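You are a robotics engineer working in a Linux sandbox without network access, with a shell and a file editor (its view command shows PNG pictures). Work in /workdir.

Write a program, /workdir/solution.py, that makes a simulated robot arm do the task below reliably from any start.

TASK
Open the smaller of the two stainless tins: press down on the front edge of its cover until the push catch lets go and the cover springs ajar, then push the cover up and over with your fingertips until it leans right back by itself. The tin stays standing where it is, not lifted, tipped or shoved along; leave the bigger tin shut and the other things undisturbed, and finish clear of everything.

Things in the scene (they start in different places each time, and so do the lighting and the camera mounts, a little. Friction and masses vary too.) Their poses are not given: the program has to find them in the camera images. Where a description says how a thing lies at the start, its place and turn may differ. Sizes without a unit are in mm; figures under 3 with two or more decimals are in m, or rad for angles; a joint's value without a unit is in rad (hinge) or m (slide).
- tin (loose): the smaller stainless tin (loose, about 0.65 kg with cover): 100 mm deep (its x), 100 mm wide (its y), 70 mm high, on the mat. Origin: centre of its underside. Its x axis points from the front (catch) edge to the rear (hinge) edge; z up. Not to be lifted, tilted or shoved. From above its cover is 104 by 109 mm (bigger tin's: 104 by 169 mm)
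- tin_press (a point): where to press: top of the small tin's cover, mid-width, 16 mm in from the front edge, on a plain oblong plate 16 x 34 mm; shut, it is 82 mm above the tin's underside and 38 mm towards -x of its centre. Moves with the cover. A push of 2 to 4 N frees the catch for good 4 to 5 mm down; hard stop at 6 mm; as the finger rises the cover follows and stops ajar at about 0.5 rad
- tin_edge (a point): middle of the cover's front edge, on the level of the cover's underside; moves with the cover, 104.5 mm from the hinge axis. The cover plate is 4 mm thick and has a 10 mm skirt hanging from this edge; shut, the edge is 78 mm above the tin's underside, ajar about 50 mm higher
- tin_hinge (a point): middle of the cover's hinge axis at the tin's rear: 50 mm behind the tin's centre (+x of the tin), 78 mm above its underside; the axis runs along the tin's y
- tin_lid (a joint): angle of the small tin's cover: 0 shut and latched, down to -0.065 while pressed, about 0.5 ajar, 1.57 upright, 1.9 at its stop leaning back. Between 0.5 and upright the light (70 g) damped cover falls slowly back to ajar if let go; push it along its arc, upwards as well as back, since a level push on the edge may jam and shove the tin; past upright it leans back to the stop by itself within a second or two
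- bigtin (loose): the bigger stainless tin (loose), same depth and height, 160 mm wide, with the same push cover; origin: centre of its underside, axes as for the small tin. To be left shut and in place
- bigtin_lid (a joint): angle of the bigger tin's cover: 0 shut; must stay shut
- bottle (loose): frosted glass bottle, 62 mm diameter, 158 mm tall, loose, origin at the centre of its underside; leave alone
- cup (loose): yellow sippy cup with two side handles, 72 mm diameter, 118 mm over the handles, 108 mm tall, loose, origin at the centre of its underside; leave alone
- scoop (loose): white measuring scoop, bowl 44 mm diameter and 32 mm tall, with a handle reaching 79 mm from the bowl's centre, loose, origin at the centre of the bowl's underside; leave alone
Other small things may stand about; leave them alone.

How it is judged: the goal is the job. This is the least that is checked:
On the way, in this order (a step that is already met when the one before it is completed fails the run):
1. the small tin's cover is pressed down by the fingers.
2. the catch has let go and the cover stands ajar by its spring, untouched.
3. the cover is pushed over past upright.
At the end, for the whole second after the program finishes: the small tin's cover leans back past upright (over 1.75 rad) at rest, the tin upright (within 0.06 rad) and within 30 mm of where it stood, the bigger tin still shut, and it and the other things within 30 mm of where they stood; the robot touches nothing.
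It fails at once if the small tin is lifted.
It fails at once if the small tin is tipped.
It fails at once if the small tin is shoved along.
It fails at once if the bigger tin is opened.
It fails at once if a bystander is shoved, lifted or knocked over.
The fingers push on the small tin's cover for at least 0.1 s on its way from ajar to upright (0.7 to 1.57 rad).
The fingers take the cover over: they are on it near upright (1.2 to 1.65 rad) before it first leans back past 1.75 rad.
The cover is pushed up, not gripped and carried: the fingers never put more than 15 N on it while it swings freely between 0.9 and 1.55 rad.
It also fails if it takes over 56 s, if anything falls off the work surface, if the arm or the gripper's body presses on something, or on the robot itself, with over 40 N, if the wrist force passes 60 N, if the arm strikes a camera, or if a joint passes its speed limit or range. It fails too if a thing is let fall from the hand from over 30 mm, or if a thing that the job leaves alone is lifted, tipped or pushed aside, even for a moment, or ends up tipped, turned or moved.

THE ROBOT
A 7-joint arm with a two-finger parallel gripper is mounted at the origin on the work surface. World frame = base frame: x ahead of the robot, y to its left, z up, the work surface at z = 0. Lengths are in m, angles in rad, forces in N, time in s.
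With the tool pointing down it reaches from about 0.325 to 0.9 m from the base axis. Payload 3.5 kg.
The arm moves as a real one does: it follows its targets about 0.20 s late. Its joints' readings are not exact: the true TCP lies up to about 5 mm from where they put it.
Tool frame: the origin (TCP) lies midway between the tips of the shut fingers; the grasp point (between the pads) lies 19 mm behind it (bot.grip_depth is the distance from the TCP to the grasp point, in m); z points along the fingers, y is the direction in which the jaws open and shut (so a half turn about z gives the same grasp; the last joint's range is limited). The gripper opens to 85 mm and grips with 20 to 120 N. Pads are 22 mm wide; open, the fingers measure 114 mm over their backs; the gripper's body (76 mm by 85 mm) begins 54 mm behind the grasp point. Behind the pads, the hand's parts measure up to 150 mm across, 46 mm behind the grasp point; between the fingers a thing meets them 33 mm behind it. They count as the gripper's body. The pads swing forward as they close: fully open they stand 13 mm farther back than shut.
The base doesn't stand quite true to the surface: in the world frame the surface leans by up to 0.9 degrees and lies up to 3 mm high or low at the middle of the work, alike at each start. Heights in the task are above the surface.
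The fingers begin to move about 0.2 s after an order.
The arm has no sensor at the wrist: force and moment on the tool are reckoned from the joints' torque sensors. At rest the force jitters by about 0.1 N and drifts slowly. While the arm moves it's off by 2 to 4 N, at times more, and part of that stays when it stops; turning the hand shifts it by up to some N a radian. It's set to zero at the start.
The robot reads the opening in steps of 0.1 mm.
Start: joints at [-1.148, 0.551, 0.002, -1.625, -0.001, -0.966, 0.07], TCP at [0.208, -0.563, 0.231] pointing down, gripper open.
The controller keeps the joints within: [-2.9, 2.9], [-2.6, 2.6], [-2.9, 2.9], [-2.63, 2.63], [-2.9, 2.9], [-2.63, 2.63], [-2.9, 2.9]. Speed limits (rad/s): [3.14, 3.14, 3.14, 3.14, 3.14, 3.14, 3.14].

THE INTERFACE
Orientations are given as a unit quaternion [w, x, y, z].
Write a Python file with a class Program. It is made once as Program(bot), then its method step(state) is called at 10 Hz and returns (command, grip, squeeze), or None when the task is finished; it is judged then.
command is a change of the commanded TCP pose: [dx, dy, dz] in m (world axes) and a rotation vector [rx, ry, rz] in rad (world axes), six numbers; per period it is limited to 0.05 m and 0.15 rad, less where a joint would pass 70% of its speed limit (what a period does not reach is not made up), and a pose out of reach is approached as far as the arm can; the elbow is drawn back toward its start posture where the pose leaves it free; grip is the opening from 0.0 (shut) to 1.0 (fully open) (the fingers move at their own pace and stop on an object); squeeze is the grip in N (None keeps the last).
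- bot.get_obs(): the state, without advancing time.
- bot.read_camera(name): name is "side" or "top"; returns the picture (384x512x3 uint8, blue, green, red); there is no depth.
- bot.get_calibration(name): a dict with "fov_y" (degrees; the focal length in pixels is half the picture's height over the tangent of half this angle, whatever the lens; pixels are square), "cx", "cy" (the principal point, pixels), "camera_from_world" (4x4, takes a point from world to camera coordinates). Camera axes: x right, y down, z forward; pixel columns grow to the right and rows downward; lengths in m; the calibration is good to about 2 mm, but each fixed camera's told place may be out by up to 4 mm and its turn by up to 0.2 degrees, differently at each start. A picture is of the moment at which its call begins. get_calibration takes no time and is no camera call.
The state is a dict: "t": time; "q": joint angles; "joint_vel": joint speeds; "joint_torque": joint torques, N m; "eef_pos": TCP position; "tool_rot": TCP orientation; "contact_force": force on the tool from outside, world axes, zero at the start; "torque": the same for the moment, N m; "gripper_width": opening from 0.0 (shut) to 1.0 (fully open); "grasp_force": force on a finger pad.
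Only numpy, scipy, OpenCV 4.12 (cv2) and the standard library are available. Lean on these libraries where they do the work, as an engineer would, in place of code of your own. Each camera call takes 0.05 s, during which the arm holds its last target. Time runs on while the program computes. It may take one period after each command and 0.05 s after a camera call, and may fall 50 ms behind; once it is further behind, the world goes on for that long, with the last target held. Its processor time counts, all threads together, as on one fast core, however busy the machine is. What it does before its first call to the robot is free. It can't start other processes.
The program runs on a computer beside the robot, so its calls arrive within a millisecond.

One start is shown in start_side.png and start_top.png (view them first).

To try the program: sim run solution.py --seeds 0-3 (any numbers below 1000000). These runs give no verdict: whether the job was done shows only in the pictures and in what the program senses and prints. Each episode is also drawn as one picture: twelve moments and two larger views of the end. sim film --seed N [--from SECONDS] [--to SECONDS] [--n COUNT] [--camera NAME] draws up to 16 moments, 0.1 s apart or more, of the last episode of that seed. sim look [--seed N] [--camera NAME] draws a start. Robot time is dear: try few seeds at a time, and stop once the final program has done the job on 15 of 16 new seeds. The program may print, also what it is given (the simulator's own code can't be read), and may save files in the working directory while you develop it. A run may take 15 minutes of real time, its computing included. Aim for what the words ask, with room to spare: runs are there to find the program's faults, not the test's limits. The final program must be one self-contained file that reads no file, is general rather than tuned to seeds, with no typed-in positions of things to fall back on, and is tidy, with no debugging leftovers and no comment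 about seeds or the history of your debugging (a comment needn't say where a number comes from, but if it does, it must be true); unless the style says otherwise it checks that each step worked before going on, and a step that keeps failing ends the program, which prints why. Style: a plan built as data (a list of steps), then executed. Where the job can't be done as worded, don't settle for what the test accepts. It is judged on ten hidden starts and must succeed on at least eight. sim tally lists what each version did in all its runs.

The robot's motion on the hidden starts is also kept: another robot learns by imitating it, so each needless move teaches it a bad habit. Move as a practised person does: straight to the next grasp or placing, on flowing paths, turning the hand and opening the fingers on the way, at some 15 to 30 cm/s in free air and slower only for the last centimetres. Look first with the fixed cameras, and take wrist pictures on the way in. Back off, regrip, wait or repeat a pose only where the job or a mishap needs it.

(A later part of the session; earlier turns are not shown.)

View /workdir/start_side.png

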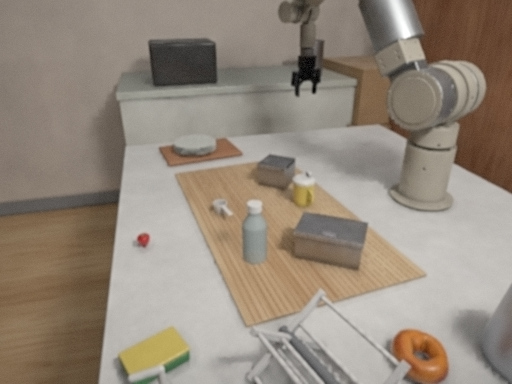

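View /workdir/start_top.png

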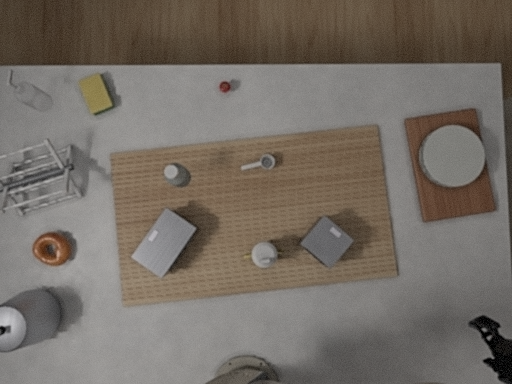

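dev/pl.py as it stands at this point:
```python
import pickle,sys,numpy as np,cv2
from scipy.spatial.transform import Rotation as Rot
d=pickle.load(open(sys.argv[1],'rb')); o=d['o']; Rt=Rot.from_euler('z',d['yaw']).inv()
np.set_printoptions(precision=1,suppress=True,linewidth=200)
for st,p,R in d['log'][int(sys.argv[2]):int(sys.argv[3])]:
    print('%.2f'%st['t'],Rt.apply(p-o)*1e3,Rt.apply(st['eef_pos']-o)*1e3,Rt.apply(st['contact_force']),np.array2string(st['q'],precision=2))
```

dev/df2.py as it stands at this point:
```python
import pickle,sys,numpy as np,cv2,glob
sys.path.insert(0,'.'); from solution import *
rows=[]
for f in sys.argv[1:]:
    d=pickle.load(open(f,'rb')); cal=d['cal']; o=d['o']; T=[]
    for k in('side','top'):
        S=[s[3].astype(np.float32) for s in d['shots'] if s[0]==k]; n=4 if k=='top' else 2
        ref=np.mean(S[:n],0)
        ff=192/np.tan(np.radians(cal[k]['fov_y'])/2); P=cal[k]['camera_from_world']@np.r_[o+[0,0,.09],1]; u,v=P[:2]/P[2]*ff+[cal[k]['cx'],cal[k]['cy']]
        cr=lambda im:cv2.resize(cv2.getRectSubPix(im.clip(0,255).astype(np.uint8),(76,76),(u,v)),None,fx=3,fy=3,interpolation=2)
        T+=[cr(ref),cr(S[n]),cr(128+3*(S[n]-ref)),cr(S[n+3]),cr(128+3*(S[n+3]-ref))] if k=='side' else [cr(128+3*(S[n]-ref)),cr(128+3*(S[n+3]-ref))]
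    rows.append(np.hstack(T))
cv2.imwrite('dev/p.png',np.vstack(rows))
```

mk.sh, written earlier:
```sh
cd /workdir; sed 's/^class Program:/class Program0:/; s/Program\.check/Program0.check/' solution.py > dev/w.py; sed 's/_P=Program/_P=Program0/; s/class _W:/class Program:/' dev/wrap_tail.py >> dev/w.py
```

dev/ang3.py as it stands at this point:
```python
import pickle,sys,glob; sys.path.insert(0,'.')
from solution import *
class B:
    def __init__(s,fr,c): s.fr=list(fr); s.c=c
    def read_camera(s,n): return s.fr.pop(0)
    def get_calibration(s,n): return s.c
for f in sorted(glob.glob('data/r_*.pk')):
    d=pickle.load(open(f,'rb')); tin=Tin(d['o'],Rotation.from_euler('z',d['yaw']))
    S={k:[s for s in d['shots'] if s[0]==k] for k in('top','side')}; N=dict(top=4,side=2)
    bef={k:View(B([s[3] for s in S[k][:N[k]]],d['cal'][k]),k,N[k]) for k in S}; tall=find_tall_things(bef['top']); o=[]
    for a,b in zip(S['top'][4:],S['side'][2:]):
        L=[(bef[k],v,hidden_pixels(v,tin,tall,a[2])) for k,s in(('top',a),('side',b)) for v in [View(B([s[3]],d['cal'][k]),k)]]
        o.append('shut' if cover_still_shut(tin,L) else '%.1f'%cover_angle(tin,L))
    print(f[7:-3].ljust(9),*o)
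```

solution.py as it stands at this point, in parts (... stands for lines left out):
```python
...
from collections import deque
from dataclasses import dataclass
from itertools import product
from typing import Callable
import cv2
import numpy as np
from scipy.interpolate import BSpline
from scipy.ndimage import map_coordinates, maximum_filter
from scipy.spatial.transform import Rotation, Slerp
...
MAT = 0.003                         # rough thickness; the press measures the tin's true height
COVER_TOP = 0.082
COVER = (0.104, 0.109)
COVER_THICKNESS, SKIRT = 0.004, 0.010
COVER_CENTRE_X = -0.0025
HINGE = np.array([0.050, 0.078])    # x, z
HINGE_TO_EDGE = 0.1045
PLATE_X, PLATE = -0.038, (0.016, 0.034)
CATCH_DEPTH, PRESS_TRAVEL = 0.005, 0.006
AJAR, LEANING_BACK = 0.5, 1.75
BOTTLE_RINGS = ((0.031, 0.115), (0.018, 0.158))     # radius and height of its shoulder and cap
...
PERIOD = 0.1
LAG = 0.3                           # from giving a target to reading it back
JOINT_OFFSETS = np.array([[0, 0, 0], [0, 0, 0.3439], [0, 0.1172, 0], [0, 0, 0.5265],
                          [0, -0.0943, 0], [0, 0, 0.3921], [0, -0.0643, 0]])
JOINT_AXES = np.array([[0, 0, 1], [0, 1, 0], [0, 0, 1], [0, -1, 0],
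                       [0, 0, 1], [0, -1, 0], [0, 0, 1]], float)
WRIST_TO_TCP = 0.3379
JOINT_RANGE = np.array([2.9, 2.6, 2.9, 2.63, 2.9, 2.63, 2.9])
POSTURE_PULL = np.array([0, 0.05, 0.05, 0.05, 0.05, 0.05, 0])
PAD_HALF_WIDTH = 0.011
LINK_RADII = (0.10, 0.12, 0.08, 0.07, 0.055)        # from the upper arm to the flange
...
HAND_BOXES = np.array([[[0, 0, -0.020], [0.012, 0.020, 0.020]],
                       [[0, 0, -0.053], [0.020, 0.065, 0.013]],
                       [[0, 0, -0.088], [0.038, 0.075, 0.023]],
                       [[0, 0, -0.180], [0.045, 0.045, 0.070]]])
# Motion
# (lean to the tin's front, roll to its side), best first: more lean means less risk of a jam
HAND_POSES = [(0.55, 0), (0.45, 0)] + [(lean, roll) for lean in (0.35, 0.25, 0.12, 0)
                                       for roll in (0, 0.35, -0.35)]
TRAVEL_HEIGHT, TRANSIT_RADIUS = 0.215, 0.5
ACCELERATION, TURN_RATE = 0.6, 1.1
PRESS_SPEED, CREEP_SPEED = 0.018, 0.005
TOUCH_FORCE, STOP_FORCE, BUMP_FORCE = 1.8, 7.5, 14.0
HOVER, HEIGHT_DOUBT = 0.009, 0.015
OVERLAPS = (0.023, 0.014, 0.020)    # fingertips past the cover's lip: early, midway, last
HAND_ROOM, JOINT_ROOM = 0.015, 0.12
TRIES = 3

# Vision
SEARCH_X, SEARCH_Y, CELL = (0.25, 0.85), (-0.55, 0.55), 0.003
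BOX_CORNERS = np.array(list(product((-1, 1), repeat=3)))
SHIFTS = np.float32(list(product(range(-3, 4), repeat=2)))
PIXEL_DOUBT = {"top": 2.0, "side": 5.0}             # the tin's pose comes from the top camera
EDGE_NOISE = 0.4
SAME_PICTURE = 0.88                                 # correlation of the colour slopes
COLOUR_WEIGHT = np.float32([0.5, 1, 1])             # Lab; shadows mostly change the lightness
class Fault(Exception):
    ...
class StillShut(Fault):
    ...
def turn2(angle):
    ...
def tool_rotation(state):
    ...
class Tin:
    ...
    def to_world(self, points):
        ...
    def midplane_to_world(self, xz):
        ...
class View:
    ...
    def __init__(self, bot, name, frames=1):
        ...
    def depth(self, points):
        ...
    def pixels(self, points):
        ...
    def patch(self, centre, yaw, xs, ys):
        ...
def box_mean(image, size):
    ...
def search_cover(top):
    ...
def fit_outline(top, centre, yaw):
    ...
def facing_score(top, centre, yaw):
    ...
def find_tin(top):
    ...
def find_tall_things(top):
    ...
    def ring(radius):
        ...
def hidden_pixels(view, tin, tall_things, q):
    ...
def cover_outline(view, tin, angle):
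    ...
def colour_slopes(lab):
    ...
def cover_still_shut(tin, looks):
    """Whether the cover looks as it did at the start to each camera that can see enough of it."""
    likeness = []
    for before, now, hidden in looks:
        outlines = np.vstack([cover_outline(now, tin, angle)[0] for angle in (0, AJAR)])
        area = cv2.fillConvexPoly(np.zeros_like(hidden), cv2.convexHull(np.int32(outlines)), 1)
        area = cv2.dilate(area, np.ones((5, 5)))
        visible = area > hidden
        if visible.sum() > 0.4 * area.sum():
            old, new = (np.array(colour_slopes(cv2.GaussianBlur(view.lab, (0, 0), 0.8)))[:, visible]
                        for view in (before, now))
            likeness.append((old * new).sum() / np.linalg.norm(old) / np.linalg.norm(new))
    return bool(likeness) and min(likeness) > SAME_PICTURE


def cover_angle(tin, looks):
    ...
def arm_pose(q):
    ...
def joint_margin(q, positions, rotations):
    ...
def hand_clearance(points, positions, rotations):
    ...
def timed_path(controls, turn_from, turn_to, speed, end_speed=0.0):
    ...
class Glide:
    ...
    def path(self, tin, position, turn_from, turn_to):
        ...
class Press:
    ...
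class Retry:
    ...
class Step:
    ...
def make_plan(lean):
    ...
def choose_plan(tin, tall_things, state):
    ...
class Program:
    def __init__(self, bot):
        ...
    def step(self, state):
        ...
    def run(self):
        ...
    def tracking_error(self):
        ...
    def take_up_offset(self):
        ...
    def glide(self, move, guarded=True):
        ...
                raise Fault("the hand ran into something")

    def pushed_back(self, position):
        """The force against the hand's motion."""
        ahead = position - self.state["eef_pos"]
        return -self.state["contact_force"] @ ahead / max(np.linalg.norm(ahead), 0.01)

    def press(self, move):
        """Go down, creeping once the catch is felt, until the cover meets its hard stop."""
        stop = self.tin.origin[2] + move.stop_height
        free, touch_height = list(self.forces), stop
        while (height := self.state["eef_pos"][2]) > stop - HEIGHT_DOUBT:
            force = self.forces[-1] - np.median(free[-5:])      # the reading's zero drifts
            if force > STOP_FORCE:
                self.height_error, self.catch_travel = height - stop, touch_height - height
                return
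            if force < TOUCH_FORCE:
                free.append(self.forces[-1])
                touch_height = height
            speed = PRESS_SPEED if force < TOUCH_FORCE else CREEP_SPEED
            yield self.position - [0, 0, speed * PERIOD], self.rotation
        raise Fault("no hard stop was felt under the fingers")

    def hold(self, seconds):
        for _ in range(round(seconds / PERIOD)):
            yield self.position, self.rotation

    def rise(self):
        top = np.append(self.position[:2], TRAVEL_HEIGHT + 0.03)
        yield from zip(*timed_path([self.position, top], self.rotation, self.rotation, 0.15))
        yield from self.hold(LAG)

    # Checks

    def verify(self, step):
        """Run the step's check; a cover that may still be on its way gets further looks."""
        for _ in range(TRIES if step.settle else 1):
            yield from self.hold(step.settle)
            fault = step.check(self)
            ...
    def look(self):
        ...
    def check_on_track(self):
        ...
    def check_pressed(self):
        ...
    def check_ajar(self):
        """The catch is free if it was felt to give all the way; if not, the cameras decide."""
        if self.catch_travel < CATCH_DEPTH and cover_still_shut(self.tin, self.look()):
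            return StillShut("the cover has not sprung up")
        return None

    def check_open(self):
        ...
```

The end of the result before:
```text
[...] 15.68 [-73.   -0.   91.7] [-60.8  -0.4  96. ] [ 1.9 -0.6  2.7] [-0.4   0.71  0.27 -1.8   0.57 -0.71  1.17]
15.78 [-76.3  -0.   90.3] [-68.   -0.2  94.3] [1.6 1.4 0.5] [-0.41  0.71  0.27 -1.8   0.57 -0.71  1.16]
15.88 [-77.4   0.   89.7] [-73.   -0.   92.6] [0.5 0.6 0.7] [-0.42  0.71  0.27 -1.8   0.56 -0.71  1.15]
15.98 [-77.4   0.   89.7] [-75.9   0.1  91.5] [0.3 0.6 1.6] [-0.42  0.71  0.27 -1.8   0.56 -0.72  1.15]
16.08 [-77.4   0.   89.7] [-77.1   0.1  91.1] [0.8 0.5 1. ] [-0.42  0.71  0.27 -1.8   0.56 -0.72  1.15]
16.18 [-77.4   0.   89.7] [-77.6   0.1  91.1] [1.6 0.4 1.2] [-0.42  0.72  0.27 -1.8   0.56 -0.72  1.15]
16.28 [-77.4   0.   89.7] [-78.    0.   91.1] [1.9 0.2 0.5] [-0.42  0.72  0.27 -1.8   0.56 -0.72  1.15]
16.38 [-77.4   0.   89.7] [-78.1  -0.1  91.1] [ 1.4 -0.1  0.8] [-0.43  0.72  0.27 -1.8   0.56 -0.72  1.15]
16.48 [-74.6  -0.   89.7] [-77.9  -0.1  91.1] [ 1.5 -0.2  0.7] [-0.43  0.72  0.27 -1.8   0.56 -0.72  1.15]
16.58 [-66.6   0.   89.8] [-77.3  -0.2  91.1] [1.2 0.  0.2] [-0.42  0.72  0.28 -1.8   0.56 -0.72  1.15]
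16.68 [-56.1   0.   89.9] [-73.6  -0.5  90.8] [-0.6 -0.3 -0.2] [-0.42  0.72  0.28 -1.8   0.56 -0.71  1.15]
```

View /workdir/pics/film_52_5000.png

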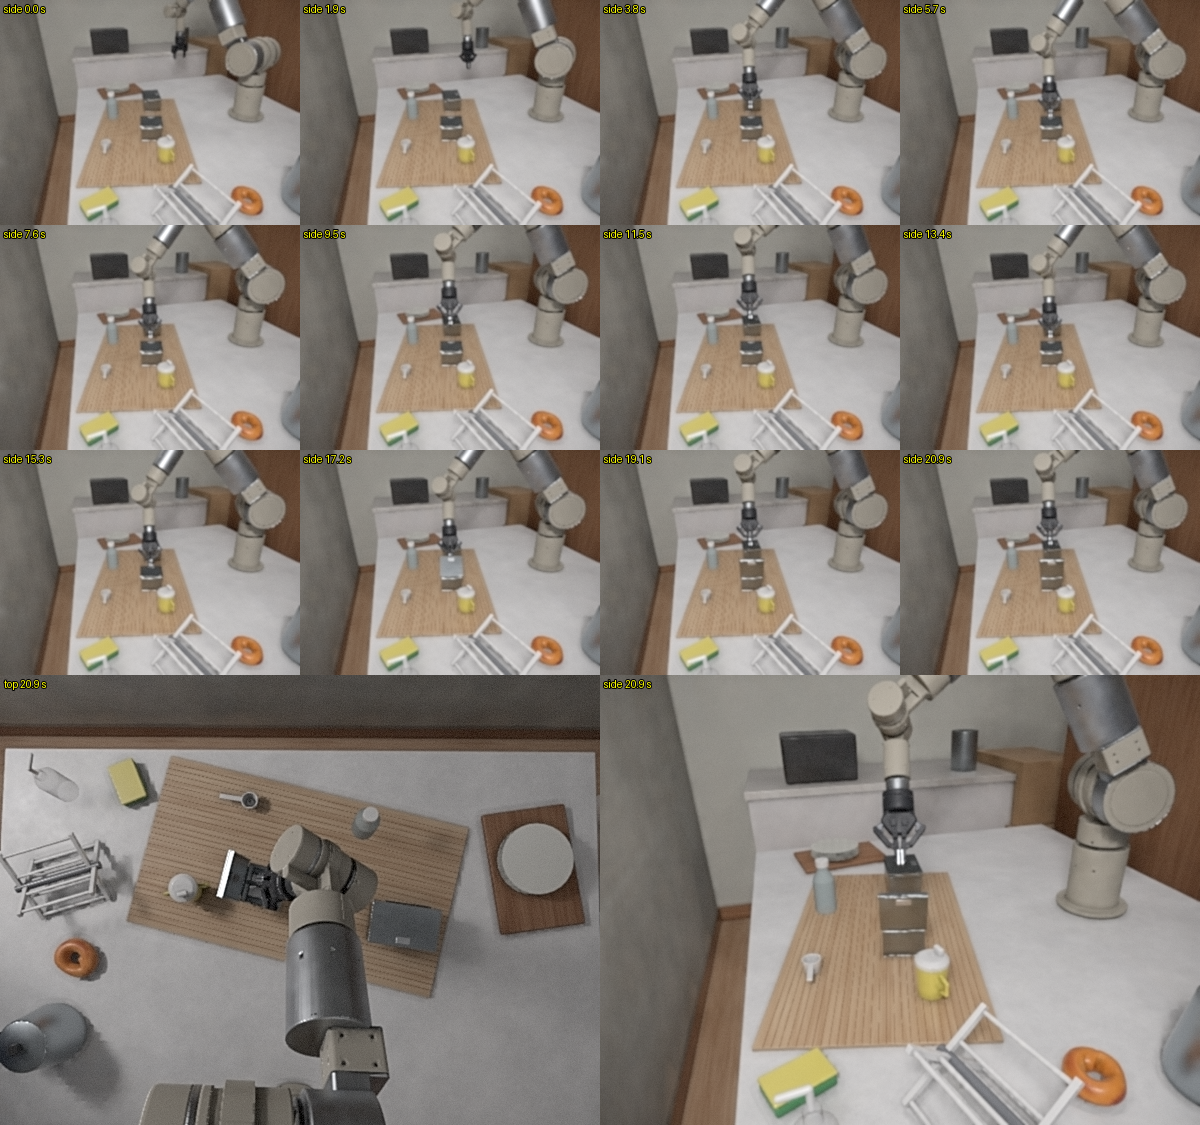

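```bash
cd /workdir; python3 - <<'E'
s=open('solution.py').read()
a=s.index("    def press(self, move)"); b=s.index("    def hold(")
s=s[:a]+'''    def press(self, move):
        """Go down, creeping once the catch is felt, until the cover meets its hard stop.

        The force's zero drifts, so it follows the readings taken in free air: those that show
        no touch, and those taken higher up than the cover's travel could explain.
        """
        stop = self.tin.origin[2] + move.stop_height
        free, touching = list(self.forces), deque()
        touch_height = self.state["eef_pos"][2]
        while (height := self.state["eef_pos"][2]) > stop - HEIGHT_DOUBT:
            while touching and touching[0][0] > height + PRESS_TRAVEL:
                free.append(touching.popleft()[1])
            force = self.forces[-1] - np.median(free[-3:])
            if force > STOP_FORCE:
                self.height_error, self.catch_travel = height - stop, touch_height - height
                return
            if force < TOUCH_FORCE or height > stop + PRESS_TRAVEL + HOVER:
                free.append(self.forces[-1])
                touching.clear()
                touch_height = height
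            else:
                touching.append((height, self.forces[-1]))
            speed = CREEP_SPEED if touching else PRESS_SPEED
            yield self.position - [0, 0, speed * PERIOD], self.rotation
        raise Fault("no hard stop was felt under the fingers")

'''+s[b:]
s=s.replace("1.8, 7.5, 14.0","1.8, 8.0, 14.0").replace("HOVER, HEIGHT_DOUBT = 0.009","HOVER, HEIGHT_DOUBT = 0.008")
s=s.replace('''        """The catch is free if it was felt to give all the way; if not, the cameras decide."""
        if self.catch_travel < CATCH_DEPTH and cover_still_shut(self.tin, self.look()):''','''        """The catch is free if its whole travel was felt; if not, the cameras decide."""
        felt = CATCH_DEPTH <= self.catch_travel <= PRESS_TRAVEL + PRESS_SPEED * PERIOD
        if not felt and cover_still_shut(self.tin, self.look()):''')
open('solution.py','w').write(s)
E
cat > dev/rp.py <<'E'
# replay logged force/height traces through the new press logic
import pickle,glob,sys; sys.path.insert(0,'.')
from solution import *
for f in sorted(glob.glob('data/r_*.pk')):
    d=pickle.load(open(f,'rb')); L=d['log']
    i=next(i for i in range(1,len(L)) if np.allclose((L[i][1]-L[i-1][1])[:2],0,atol=1e-9) and L[i][1][2]<L[i-1][1][2]-1e-4)-1
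    p=Program.__new__(Program); p.tin=Tin(np.array([0,0,MAT]),None); p.position=np.zeros(3); p.rotation=None
    p.forces=deque([l[0]['contact_force'][2] for l in L[i-2:i+1]],3); p.state=L[i][0]; p.catch_travel=None
    g=p.press(Press(.076+.011*np.sin(min(d['lean'],.55)))); o=''
    for k in range(i+1,i+30):
        t=next(g,None)
        if t is None: break
        o+='.' if t[0][2]<-.001 else 'c'; p.state=L[k][0]; p.forces.append(p.state['contact_force'][2])
    print(f[7:-3].ljust(9),o, p.catch_travel and round(p.catch_travel*1e3,1))
E
python3 dev/rp.py; sh dev/mk.sh; sim run dev/w.py --seeds 5000 | grep -v drawn
```

```text
-107_179  ........ccccc 5.9
-146_150  .......ccccc 6.3
-26_211   ........cccccc 6.6
-272_204  ......cccccc 6.9
-284_248  ........cccc 5.8
-296_226  .......cccc 5.9
-302_107  ......cccccc 6.4
-326_209  .......cccc 6.8
-392_353  ......cccc 6.2
153_165   .........cccc 5.4
15_83     ......cccc 6.2
186_162   .........ccccc 5.7
21_108    ........cc 6.4
286_23    ........cccc 6.3
297_111   .........ccc 7.6
43_6      ........ccc 5.3
58_48     .......ccccc 6.6
79_77     ................ccc.......... None
98_233    ..........cc 5.3
seed 5000: ran (11.37 s, 0.27 s of it while the program computed)
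  peaks (forces smoothed over 0.04 s; joint_speed as a share of its limit): {'wrist_N': 12.93, 'joint_speed': 0.18}
  printed:
    angle 1.9
    The small tin is open
    79_77 tin [0.6044 0.0787 0.0042] lean 0.55 travel 6.7
1 run
```

```bash
cd /workdir; awk 'length>100' solution.py; sim run solution.py --seeds 6000-6007 | grep -v -e drawn -e printed; sim tally | tail -1
```

```text
seed 6000: ran (11.62 s, 0.22 s of it while the program computed)
  peaks (forces smoothed over 0.04 s; joint_speed as a share of its limit): {'wrist_N': 13.65, 'joint_speed': 0.18}
    The small tin is open
seed 6001: ran (11.32 s, 0.22 s of it while the program computed)
  peaks (forces smoothed over 0.04 s; joint_speed as a share of its limit): {'wrist_N': 13.93, 'joint_speed': 0.19}
    The small tin is open
seed 6002: ran (11.14 s, 0.24 s of it while the program computed)
  peaks (forces smoothed over 0.04 s; joint_speed as a share of its limit): {'wrist_N': 10.8, 'joint_speed': 0.39}
    The small tin is open
seed 6003: ran (11.85 s, 0.25 s of it while the program computed)
  peaks (forces smoothed over 0.04 s; joint_speed as a share of its limit): {'wrist_N': 14.16, 'joint_speed': 0.34}
    The small tin is open
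seed 6004: ran (10.09 s, 0.19 s of it while the program computed)
  peaks (forces smoothed over 0.04 s; joint_speed as a share of its limit): {'wrist_N': 12.08, 'joint_speed': 0.18}
    The small tin is open
seed 6005: ran (11.12 s, 0.23 s of it while the program computed)
  peaks (forces smoothed over 0.04 s; joint_speed as a share of its limit): {'wrist_N': 11.17, 'joint_speed': 0.14}
    The small tin is open
seed 6006: ran (24.53 s, 0.13 s of it while the program computed)
  peaks (forces smoothed over 0.04 s; joint_speed as a share of its limit): {'wrist_N': 15.79, 'joint_speed': 0.36}
    'let the cover spring ajar' failed: the cover has not sprung up
    'let the cover spring ajar' failed: the cover has not sprung up
    'let the cover spring ajar' failed: the cover has not sprung up
    Giving up after 3 tries
seed 6007: ran (10.23 s, 0.23 s of it while the program computed)
  peaks (forces smoothed over 0.04 s; joint_speed as a share of its limit): {'wrist_N': 12.82, 'joint_speed': 0.23}
    The small tin is open
8 run
version 14, solution.py as it stands: 8 runs, on seeds 6000-6007; peak wrist force 16 N, highest fall 0 mm, largest shift of a thing to be left alone 1 mm
```

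```bash
cd /workdir; sim run dev/w.py --seeds 6006 | grep -v drawn; f=$(ls -t data/r_*.pk | head -1); python3 dev/pl.py $f 26 56; python3 dev/df2.py $f; cp $(ls -t pics/film_*_6006.png | head -1) dev/t.png
```

View /workdir/dev/t.png

View /workdir/dev/p.png

```text
seed 6006: ran (24.57 s, 0.17 s of it while the program computed)
  peaks (forces smoothed over 0.04 s; joint_speed as a share of its limit): {'wrist_N': 15.46, 'joint_speed': 0.36}
  printed:
    'let the cover spring ajar' failed: the cover has not sprung up
    'let the cover spring ajar' failed: the cover has not sprung up
    'let the cover spring ajar' failed: the cover has not sprung up
    Giving up after 3 tries
    226_259 tin [0.5272 0.2258 0.0014] lean 0.55 travel 2.2
1 run
3.07 [222.6  12.5 218.4] [276.7  18.5 218.1] [ 1.1 -2.3  1.8] [ 0.5   0.61 -0.39 -1.86 -0.23 -0.85  1.94]
3.17 [195.7   6.5 218.3] [249.8  15.7 218.2] [ 0.1 -2.6  1.6] [ 0.56  0.63 -0.39 -1.83 -0.23 -0.89  2.02]
3.27 [169.1  -0.8 218.1] [223.9  11.5 218.5] [-0.5 -3.7  0.6] [ 0.61  0.65 -0.39 -1.8  -0.23 -0.93  2.09]
3.37 [142.6  -8.1 217.9] [196.8   5.6 218.2] [ 1.4 -1.5  1.3] [ 0.66  0.67 -0.38 -1.77 -0.23 -0.98  2.15]
3.47 [115.6 -13.5 217.6] [170.   -1.1 218. ] [ 1.8 -0.6  3. ] [ 0.7   0.69 -0.37 -1.74 -0.22 -1.02  2.21]
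3.57 [ 88.1 -15.4 217.4] [143.1  -7.2 217.9] [ 2.6 -1.5  0. ] [ 0.74  0.7  -0.36 -1.71 -0.22 -1.07  2.27]
3.67 [ 60.6 -14.3 217.2] [115.8 -11.4 217.7] [ 1.5 -3.7  2. ] [ 0.77  0.72 -0.34 -1.66 -0.21 -1.12  2.32]
3.77 [ 33.2 -11.2 216.9] [ 88.4 -13.  217.4] [ 2.6 -2.9  2.1] [ 0.79  0.75 -0.32 -1.61 -0.21 -1.17  2.36]
3.87 [  6.2  -6.9 214. ] [ 60.9 -12.3 216.9] [ 0.9 -1.2  2.1] [ 0.8   0.77 -0.3  -1.55 -0.2  -1.22  2.39]
3.97 [-16.4  -2.7 201.7] [ 33.5  -9.6 215.1] [-0.8 -1.1  3. ] [ 0.81  0.8  -0.28 -1.49 -0.2  -1.27  2.43]
4.07 [-26.3  -0.8 180.7] [  8.   -6.2 208.4] [-0.8  1.2  5.1] [ 0.82  0.83 -0.25 -1.43 -0.2  -1.31  2.45]
4.17 [-29.2  -0.3 160.2] [-10.5  -4.2 194.1] [ 0.1 -0.8  2.3] [ 0.82  0.87 -0.23 -1.39 -0.2  -1.32  2.48]
4.27 [-30.2  -0.1 142.5] [-19.8  -4.  176.5] [-0.7 -1.2  3.9] [ 0.82  0.9  -0.22 -1.37 -0.21 -1.32  2.49]
4.37 [-30.5  -0.  127.7] [-24.2  -2.8 159.2] [ 1.7 -0.7  3.5] [ 0.81  0.92 -0.21 -1.37 -0.21 -1.3   2.51]
4.47 [-30.6  -0.  115.8] [-26.6  -1.2 144. ] [ 1.1 -1.9  4.5] [ 0.81  0.94 -0.2  -1.37 -0.21 -1.28  2.52]
4.57 [-30.6  -0.  106.9] [-28.7   0.  130.6] [ 0.2 -0.6  3.1] [ 0.8   0.96 -0.19 -1.37 -0.22 -1.27  2.53]
4.67 [-30.6  -0.  101.3] [-29.3   0.3 119.2] [-0.3 -2.1  3.5] [ 0.8   0.97 -0.18 -1.37 -0.22 -1.25  2.54]
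4.77 [-30.6  -0.   97.3] [-29.6   0.3 110.5] [ 0.8 -1.3  4.8] [ 0.8   0.98 -0.18 -1.38 -0.22 -1.24  2.55]
4.87 [-30.6  -0.   95.5] [-30.    0.4 104.4] [ 0.  -2.5  5.2] [ 0.8   0.99 -0.17 -1.38 -0.23 -1.23  2.55]
4.97 [-30.6  -0.   93.7] [-30.2   0.4 100.4] [ 0.1 -2.8  4.8] [ 0.79  0.99 -0.17 -1.38 -0.23 -1.22  2.56]
5.07 [-30.6  -0.   91.9] [-30.3   0.5  97.9] [ 0.7 -2.2  4.9] [ 0.79  0.99 -0.16 -1.38 -0.23 -1.22  2.56]
5.17 [-30.6  -0.   90.1] [-30.4   0.5  95.8] [ 0.9 -1.5  4.1] [ 0.79  0.99 -0.16 -1.38 -0.24 -1.22  2.57]
5.27 [-30.6  -0.   88.3] [-30.4   0.4  93.7] [ 0.2 -1.2  3.7] [ 0.79  1.   -0.16 -1.39 -0.24 -1.22  2.57]
5.37 [-30.6  -0.   86.5] [-30.3   0.4  91.7] [-0.2 -1.   3.5] [ 0.79  1.   -0.15 -1.39 -0.24 -1.21  2.57]
5.47 [-30.6  -0.   84.7] [-30.3   0.3  89.8] [ 0.4 -0.8  2.8] [ 0.78  1.   -0.15 -1.39 -0.24 -1.21  2.58]
5.57 [-30.6  -0.   82.9] [-30.3   0.3  88. ] [ 1.4 -0.   3. ] [ 0.78  1.   -0.15 -1.39 -0.25 -1.21  2.58]
5.67 [-30.6  -0.   81.1] [-30.3   0.4  86.5] [-0.8 -0.4  5.5] [ 0.78  1.   -0.14 -1.39 -0.25 -1.21  2.58]
5.77 [-30.6  -0.   80.6] [-30.3   0.4  85.1] [-0.4 -1.3  5.9] [ 0.78  1.   -0.14 -1.39 -0.25 -1.21  2.58]
5.87 [-30.6  -0.   80.1] [-30.3   0.4  83.4] [-0.8 -1.1  5. ] [ 0.78  1.   -0.14 -1.39 -0.25 -1.2   2.59]
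5.97 [-30.6  -0.   79.6] [-30.3   0.4  82.5] [-0.4 -0.6  4.5] [ 0.78  1.   -0.13 -1.4  -0.26 -1.2   2.59]
```

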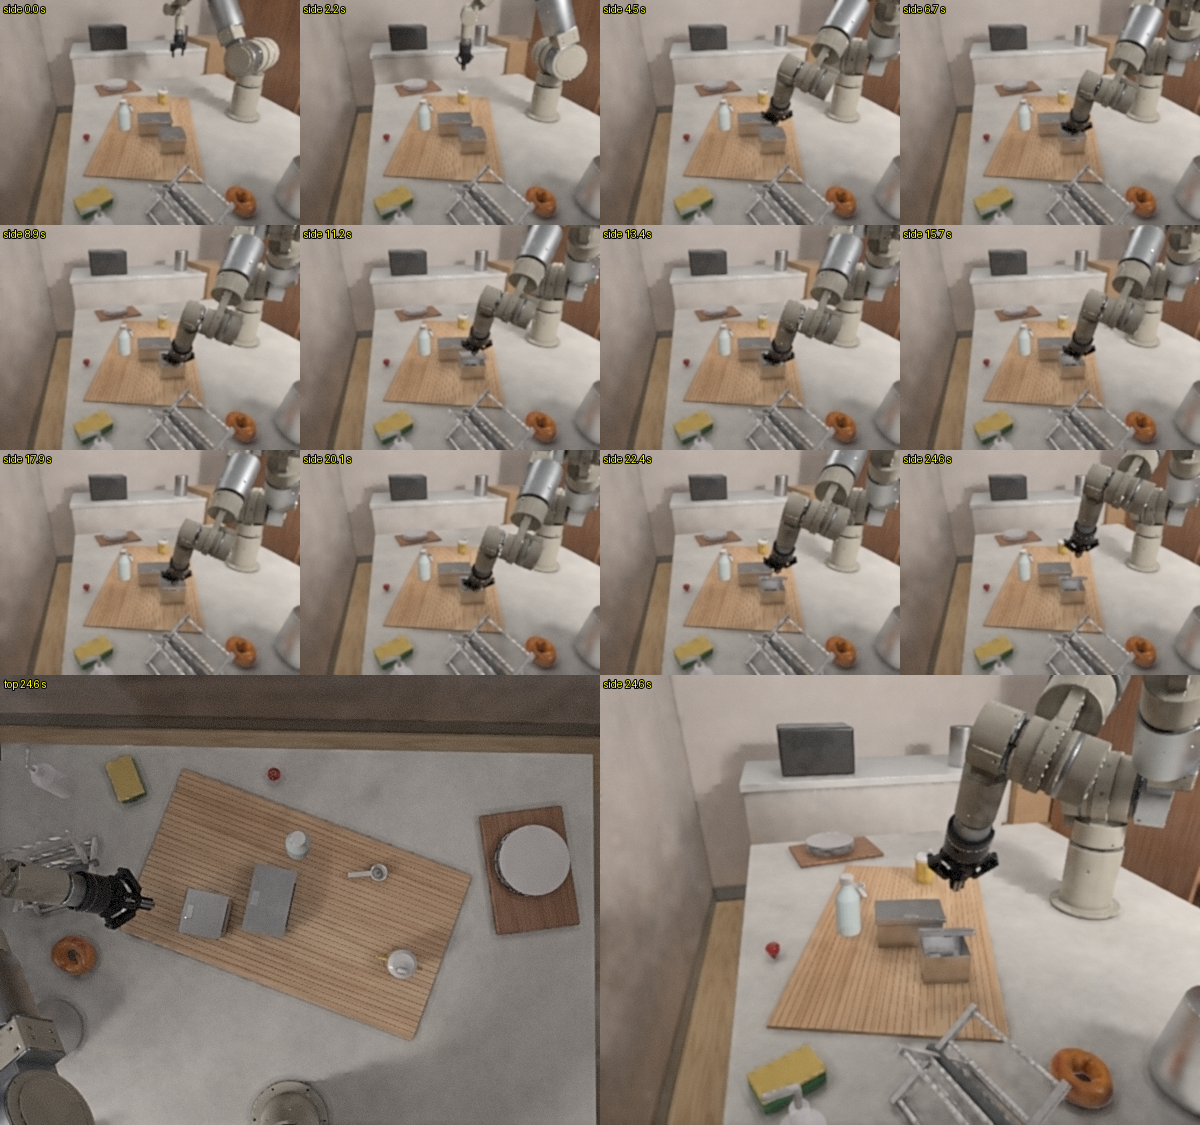

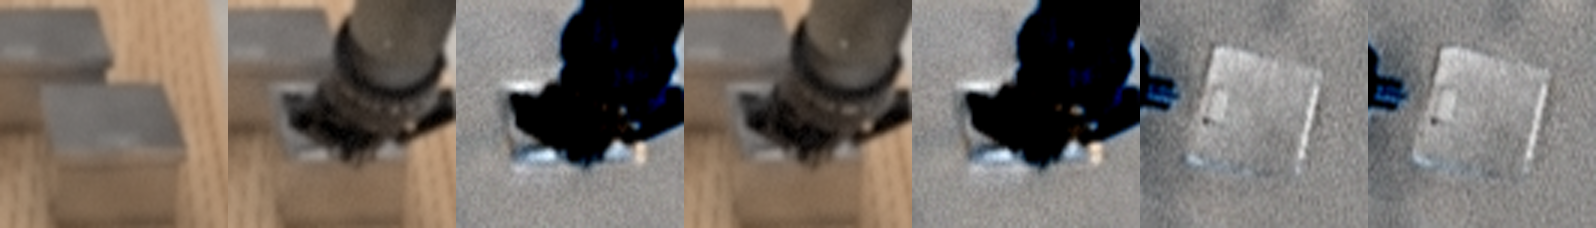

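```bash
cd /workdir; python3 - <<'E'
s=open('solution.py').read()
s=s.replace('''    """Whether the cover looks as it did at the start to each camera that can see enough of it."""
    likeness = []
''','''    """Whether the cover looks as it did at the start to each camera that can see enough of it.

    The side camera must be one of them: from above, an ajar cover can look just like a shut one.
    """
    likeness = {}
''')
s=s.replace("likeness.append((old * new).sum() / np.linalg.norm(old) / np.linalg.norm(new))","likeness[now.name] = (old * new).sum() / np.linalg.norm(old) / np.linalg.norm(new)")
s=s.replace("return bool(likeness) and min(likeness) > SAME_PICTURE",'return "side" in likeness and min(likeness.values()) > SAME_PICTURE')
s=s.replace('''"""The catch is free if its whole travel was felt; if not, the cameras decide."""''','''"""Unless the catch's whole travel was felt, look whether the cover is still shut."""''')
open('solution.py','w').write(s)
E
awk 'length>100' solution.py; python3 dev/ang3.py; sim run solution.py --seeds 6006 | grep -v -e drawn -e printed;  sim run solution.py --seeds 7000-7007 | grep -v -e drawn -e printed; sim tally | tail -1
```

```text
-107_179  1.9
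-146_150  shut shut shut 0.7 0.5 0.5 0.5 1.9
-26_211   1.9
-272_204  1.9
-284_248  1.9
-296_226  2.0
-302_107  shut shut shut 0.6 0.5 0.5 0.5 1.9
-326_209  0.4 1.9
-392_353  1.9
153_165   shut shut shut 0.5 0.5 0.5 0.5 1.9
15_83     0.6 1.9
186_162   0.4 1.9
21_108    0.4 1.9
226_259   0.6 0.6 0.6 0.6 0.6 0.7 0.6 0.6 0.6
286_23    0.5 1.9
297_111   0.5 1.9
43_6      1.9
58_48     0.4 1.9
79_77     1.9
98_233    0.3 1.9
seed 6006: ran (12.17 s, 0.17 s of it while the program computed)
  peaks (forces smoothed over 0.04 s; joint_speed as a share of its limit): {'wrist_N': 14.5, 'joint_speed': 0.36}
    The small tin is open
1 run
seed 7000: ran (10.62 s, 0.33 s of it while the program computed)
  peaks (forces smoothed over 0.04 s; joint_speed as a share of its limit): {'wrist_N': 12.99, 'joint_speed': 0.2}
    The small tin is open
seed 7001: ran (10.42 s, 0.23 s of it while the program computed)
  peaks (forces smoothed over 0.04 s; joint_speed as a share of its limit): {'wrist_N': 10.51, 'joint_speed': 0.24}
    The small tin is open
seed 7002: ran (12.02 s, 0.22 s of it while the program computed)
  peaks (forces smoothed over 0.04 s; joint_speed as a share of its limit): {'wrist_N': 11.64, 'joint_speed': 0.35}
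    The small tin is open
seed 7003: ran (10.22 s, 0.23 s of it while the program computed)
  peaks (forces smoothed over 0.04 s; joint_speed as a share of its limit): {'wrist_N': 11.53, 'joint_speed': 0.16}
    The small tin is open
seed 7004: ran (9.93 s, 0.23 s of it while the program computed)
  peaks (forces smoothed over 0.04 s; joint_speed as a share of its limit): {'wrist_N': 9.46, 'joint_speed': 0.2}
    The small tin is open
seed 7005: ran (9.9 s, 0.2 s of it while the program computed)
  peaks (forces smoothed over 0.04 s; joint_speed as a share of its limit): {'wrist_N': 10.71, 'joint_speed': 0.2}
    The small tin is open
seed 7006: ran (11.02 s, 0.23 s of it while the program computed)
  peaks (forces smoothed over 0.04 s; joint_speed as a share of its limit): {'wrist_N': 13.83, 'joint_speed': 0.45}
    The small tin is open
seed 7007: ran (11.92 s, 0.23 s of it while the program computed)
  peaks (forces smoothed over 0.04 s; joint_speed as a share of its limit): {'wrist_N': 12.03, 'joint_speed': 0.17}
    The small tin is open
8 run
version 15, solution.py as it stands: 9 runs, on seeds 6006,7000-7007; peak wrist force 14 N, highest fall 0 mm, largest shift of a thing to be left alone 2 mm
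```

```bash
cd /workdir; sim run solution.py --seeds 7008-7015 | grep -v -e drawn -e printed; sim tally | tail -1; python3 - <<'E'
import cv2,glob,numpy as np
T=[]
for s in range(7000,7016):
    im=cv2.imread(glob.glob(f'pics/film_*_{s}.png')[0])[675:]
    t=np.hstack([im[100:340,100:500],im[110:350,770:1090]]); cv2.putText(t,str(s),(4,16),0,.6,(0,255,0),2); T.append(t)
for k in (0,1): cv2.imwrite(f'dev/end{k}.png',np.vstack([np.hstack(T[i:i+2]) for i in range(8*k,8*k+8,2)]))
E
```

View /workdir/dev/end0.png

View /workdir/dev/end1.png

```text
seed 7008: ran (10.24 s, 0.24 s of it while the program computed)
  peaks (forces smoothed over 0.04 s; joint_speed as a share of its limit): {'wrist_N': 12.07, 'joint_speed': 0.39}
    The small tin is open
seed 7009: ran (12.34 s, 0.24 s of it while the program computed)
  peaks (forces smoothed over 0.04 s; joint_speed as a share of its limit): {'wrist_N': 9.93, 'joint_speed': 0.24}
    The small tin is open
seed 7010: ran (10.28 s, 0.18 s of it while the program computed)
  peaks (forces smoothed over 0.04 s; joint_speed as a share of its limit): {'wrist_N': 11.53, 'joint_speed': 0.27}
    The small tin is open
seed 7011: ran (11.12 s, 0.22 s of it while the program computed)
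  peaks (forces smoothed over 0.04 s; joint_speed as a share of its limit): {'wrist_N': 12.1, 'joint_speed': 0.13}
    The small tin is open
seed 7012: ran (10.94 s, 0.14 s of it while the program computed)
  peaks (forces smoothed over 0.04 s; joint_speed as a share of its limit): {'wrist_N': 12.57, 'joint_speed': 0.39}
    The small tin is open
seed 7013: ran (10.52 s, 0.22 s of it while the program computed)
  peaks (forces smoothed over 0.04 s; joint_speed as a share of its limit): {'wrist_N': 14.76, 'joint_speed': 0.45}
    The small tin is open
seed 7014: ran (11.97 s, 0.17 s of it while the program computed)
  peaks (forces smoothed over 0.04 s; joint_speed as a share of its limit): {'wrist_N': 12.2, 'joint_speed': 0.41}
    The small tin is open
seed 7015: ran (10.89 s, 0.19 s of it while the program computed)
  peaks (forces smoothed over 0.04 s; joint_speed as a share of its limit): {'wrist_N': 10.51, 'joint_speed': 0.18}
    The small tin is open
8 run
version 15, solution.py as it stands: 17 runs, on seeds 6006,7000-7015; peak wrist force 15 N, highest fall 0 mm, largest shift of a thing to be left alone 2 mm
```

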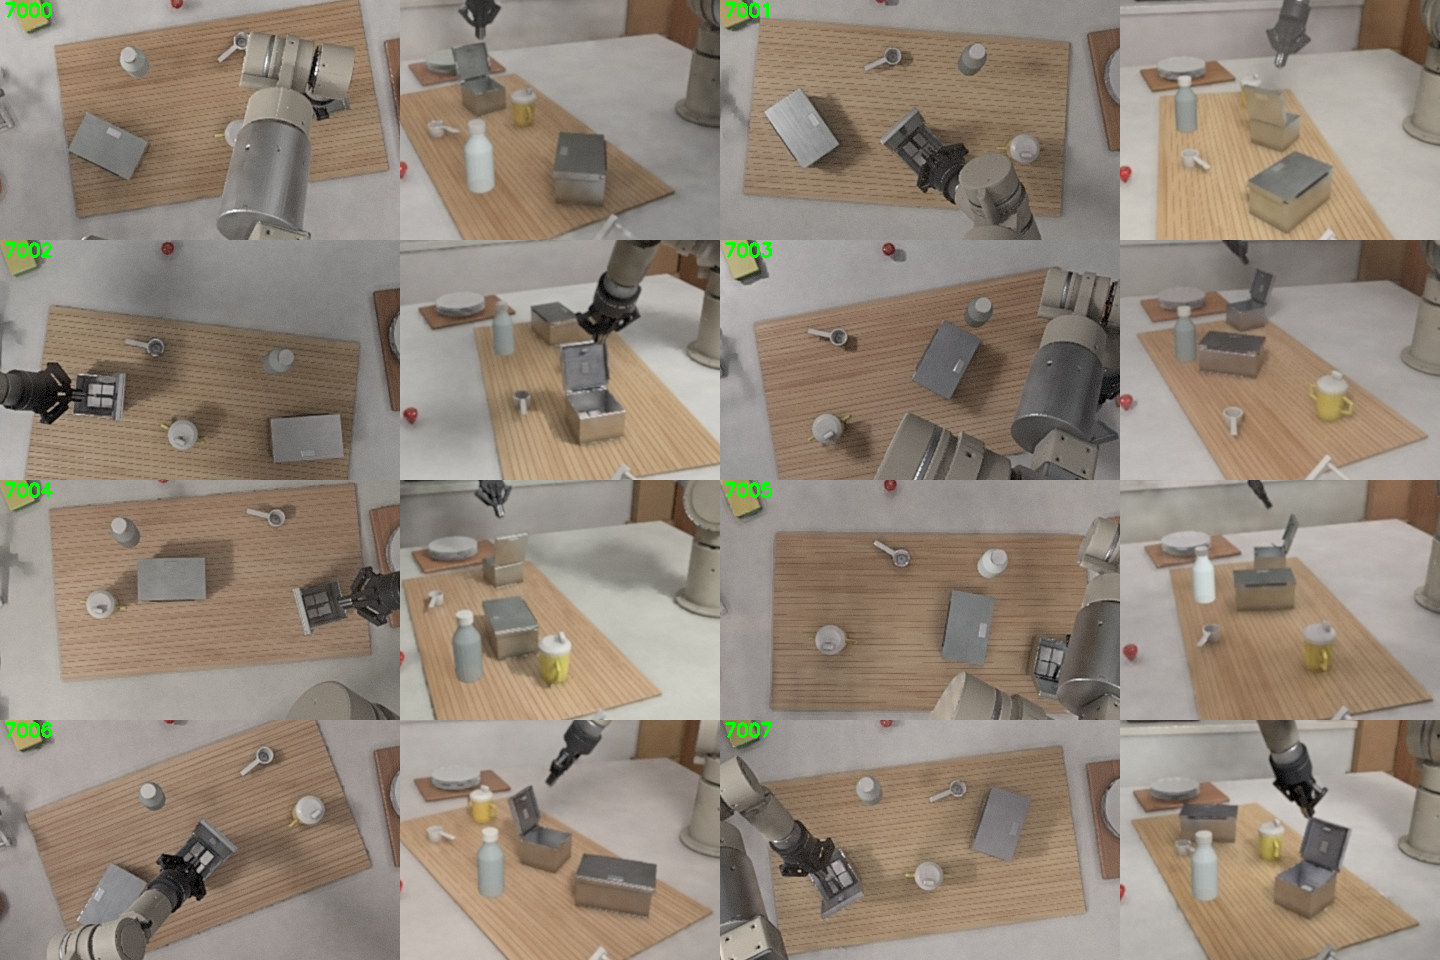

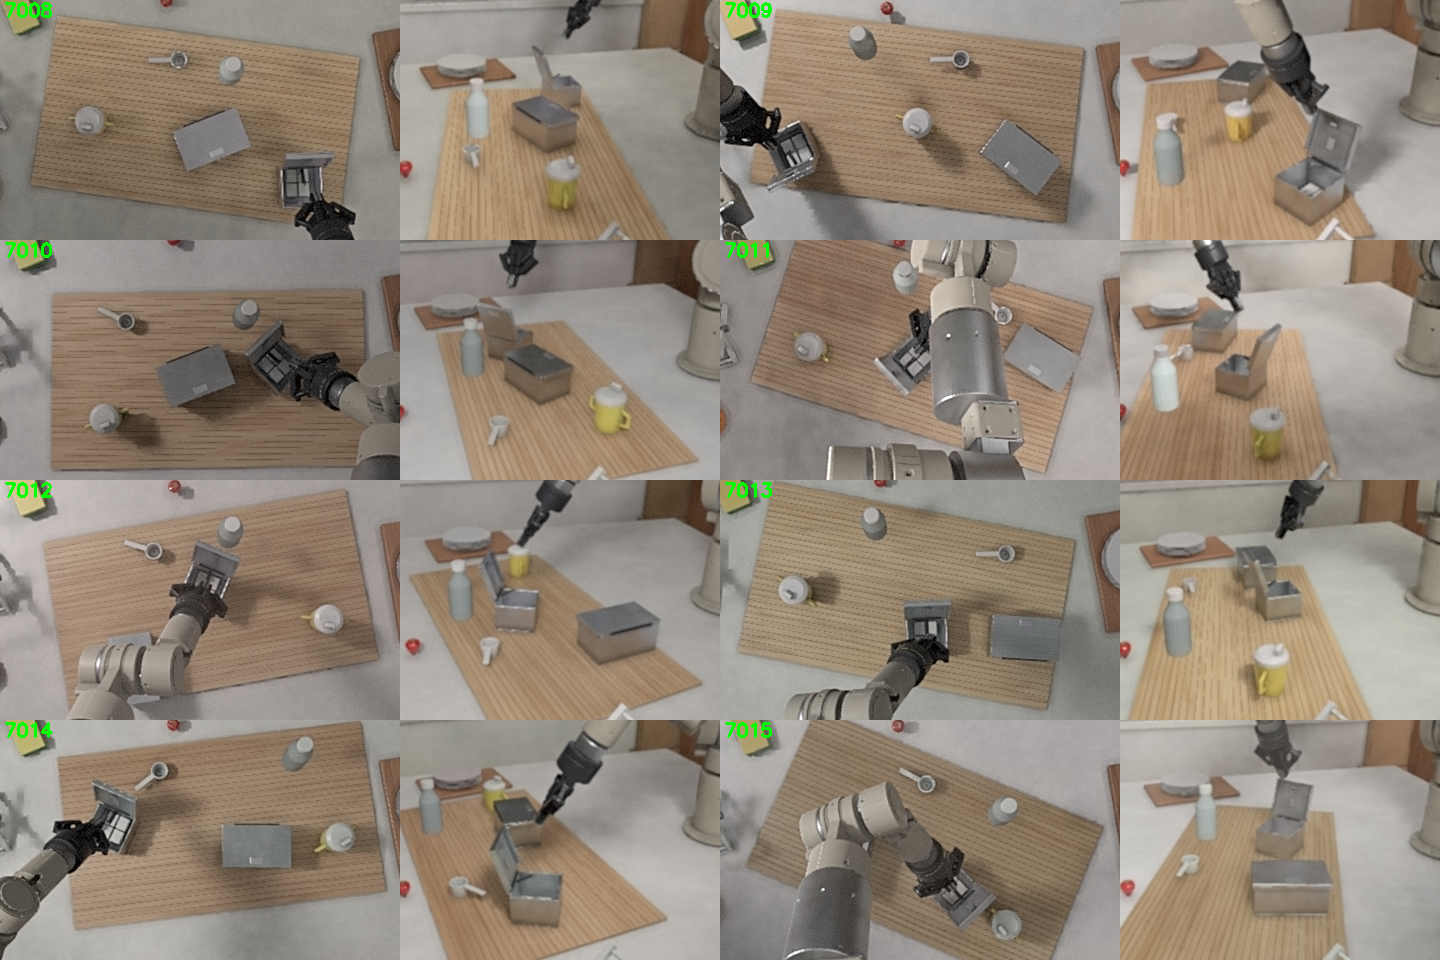

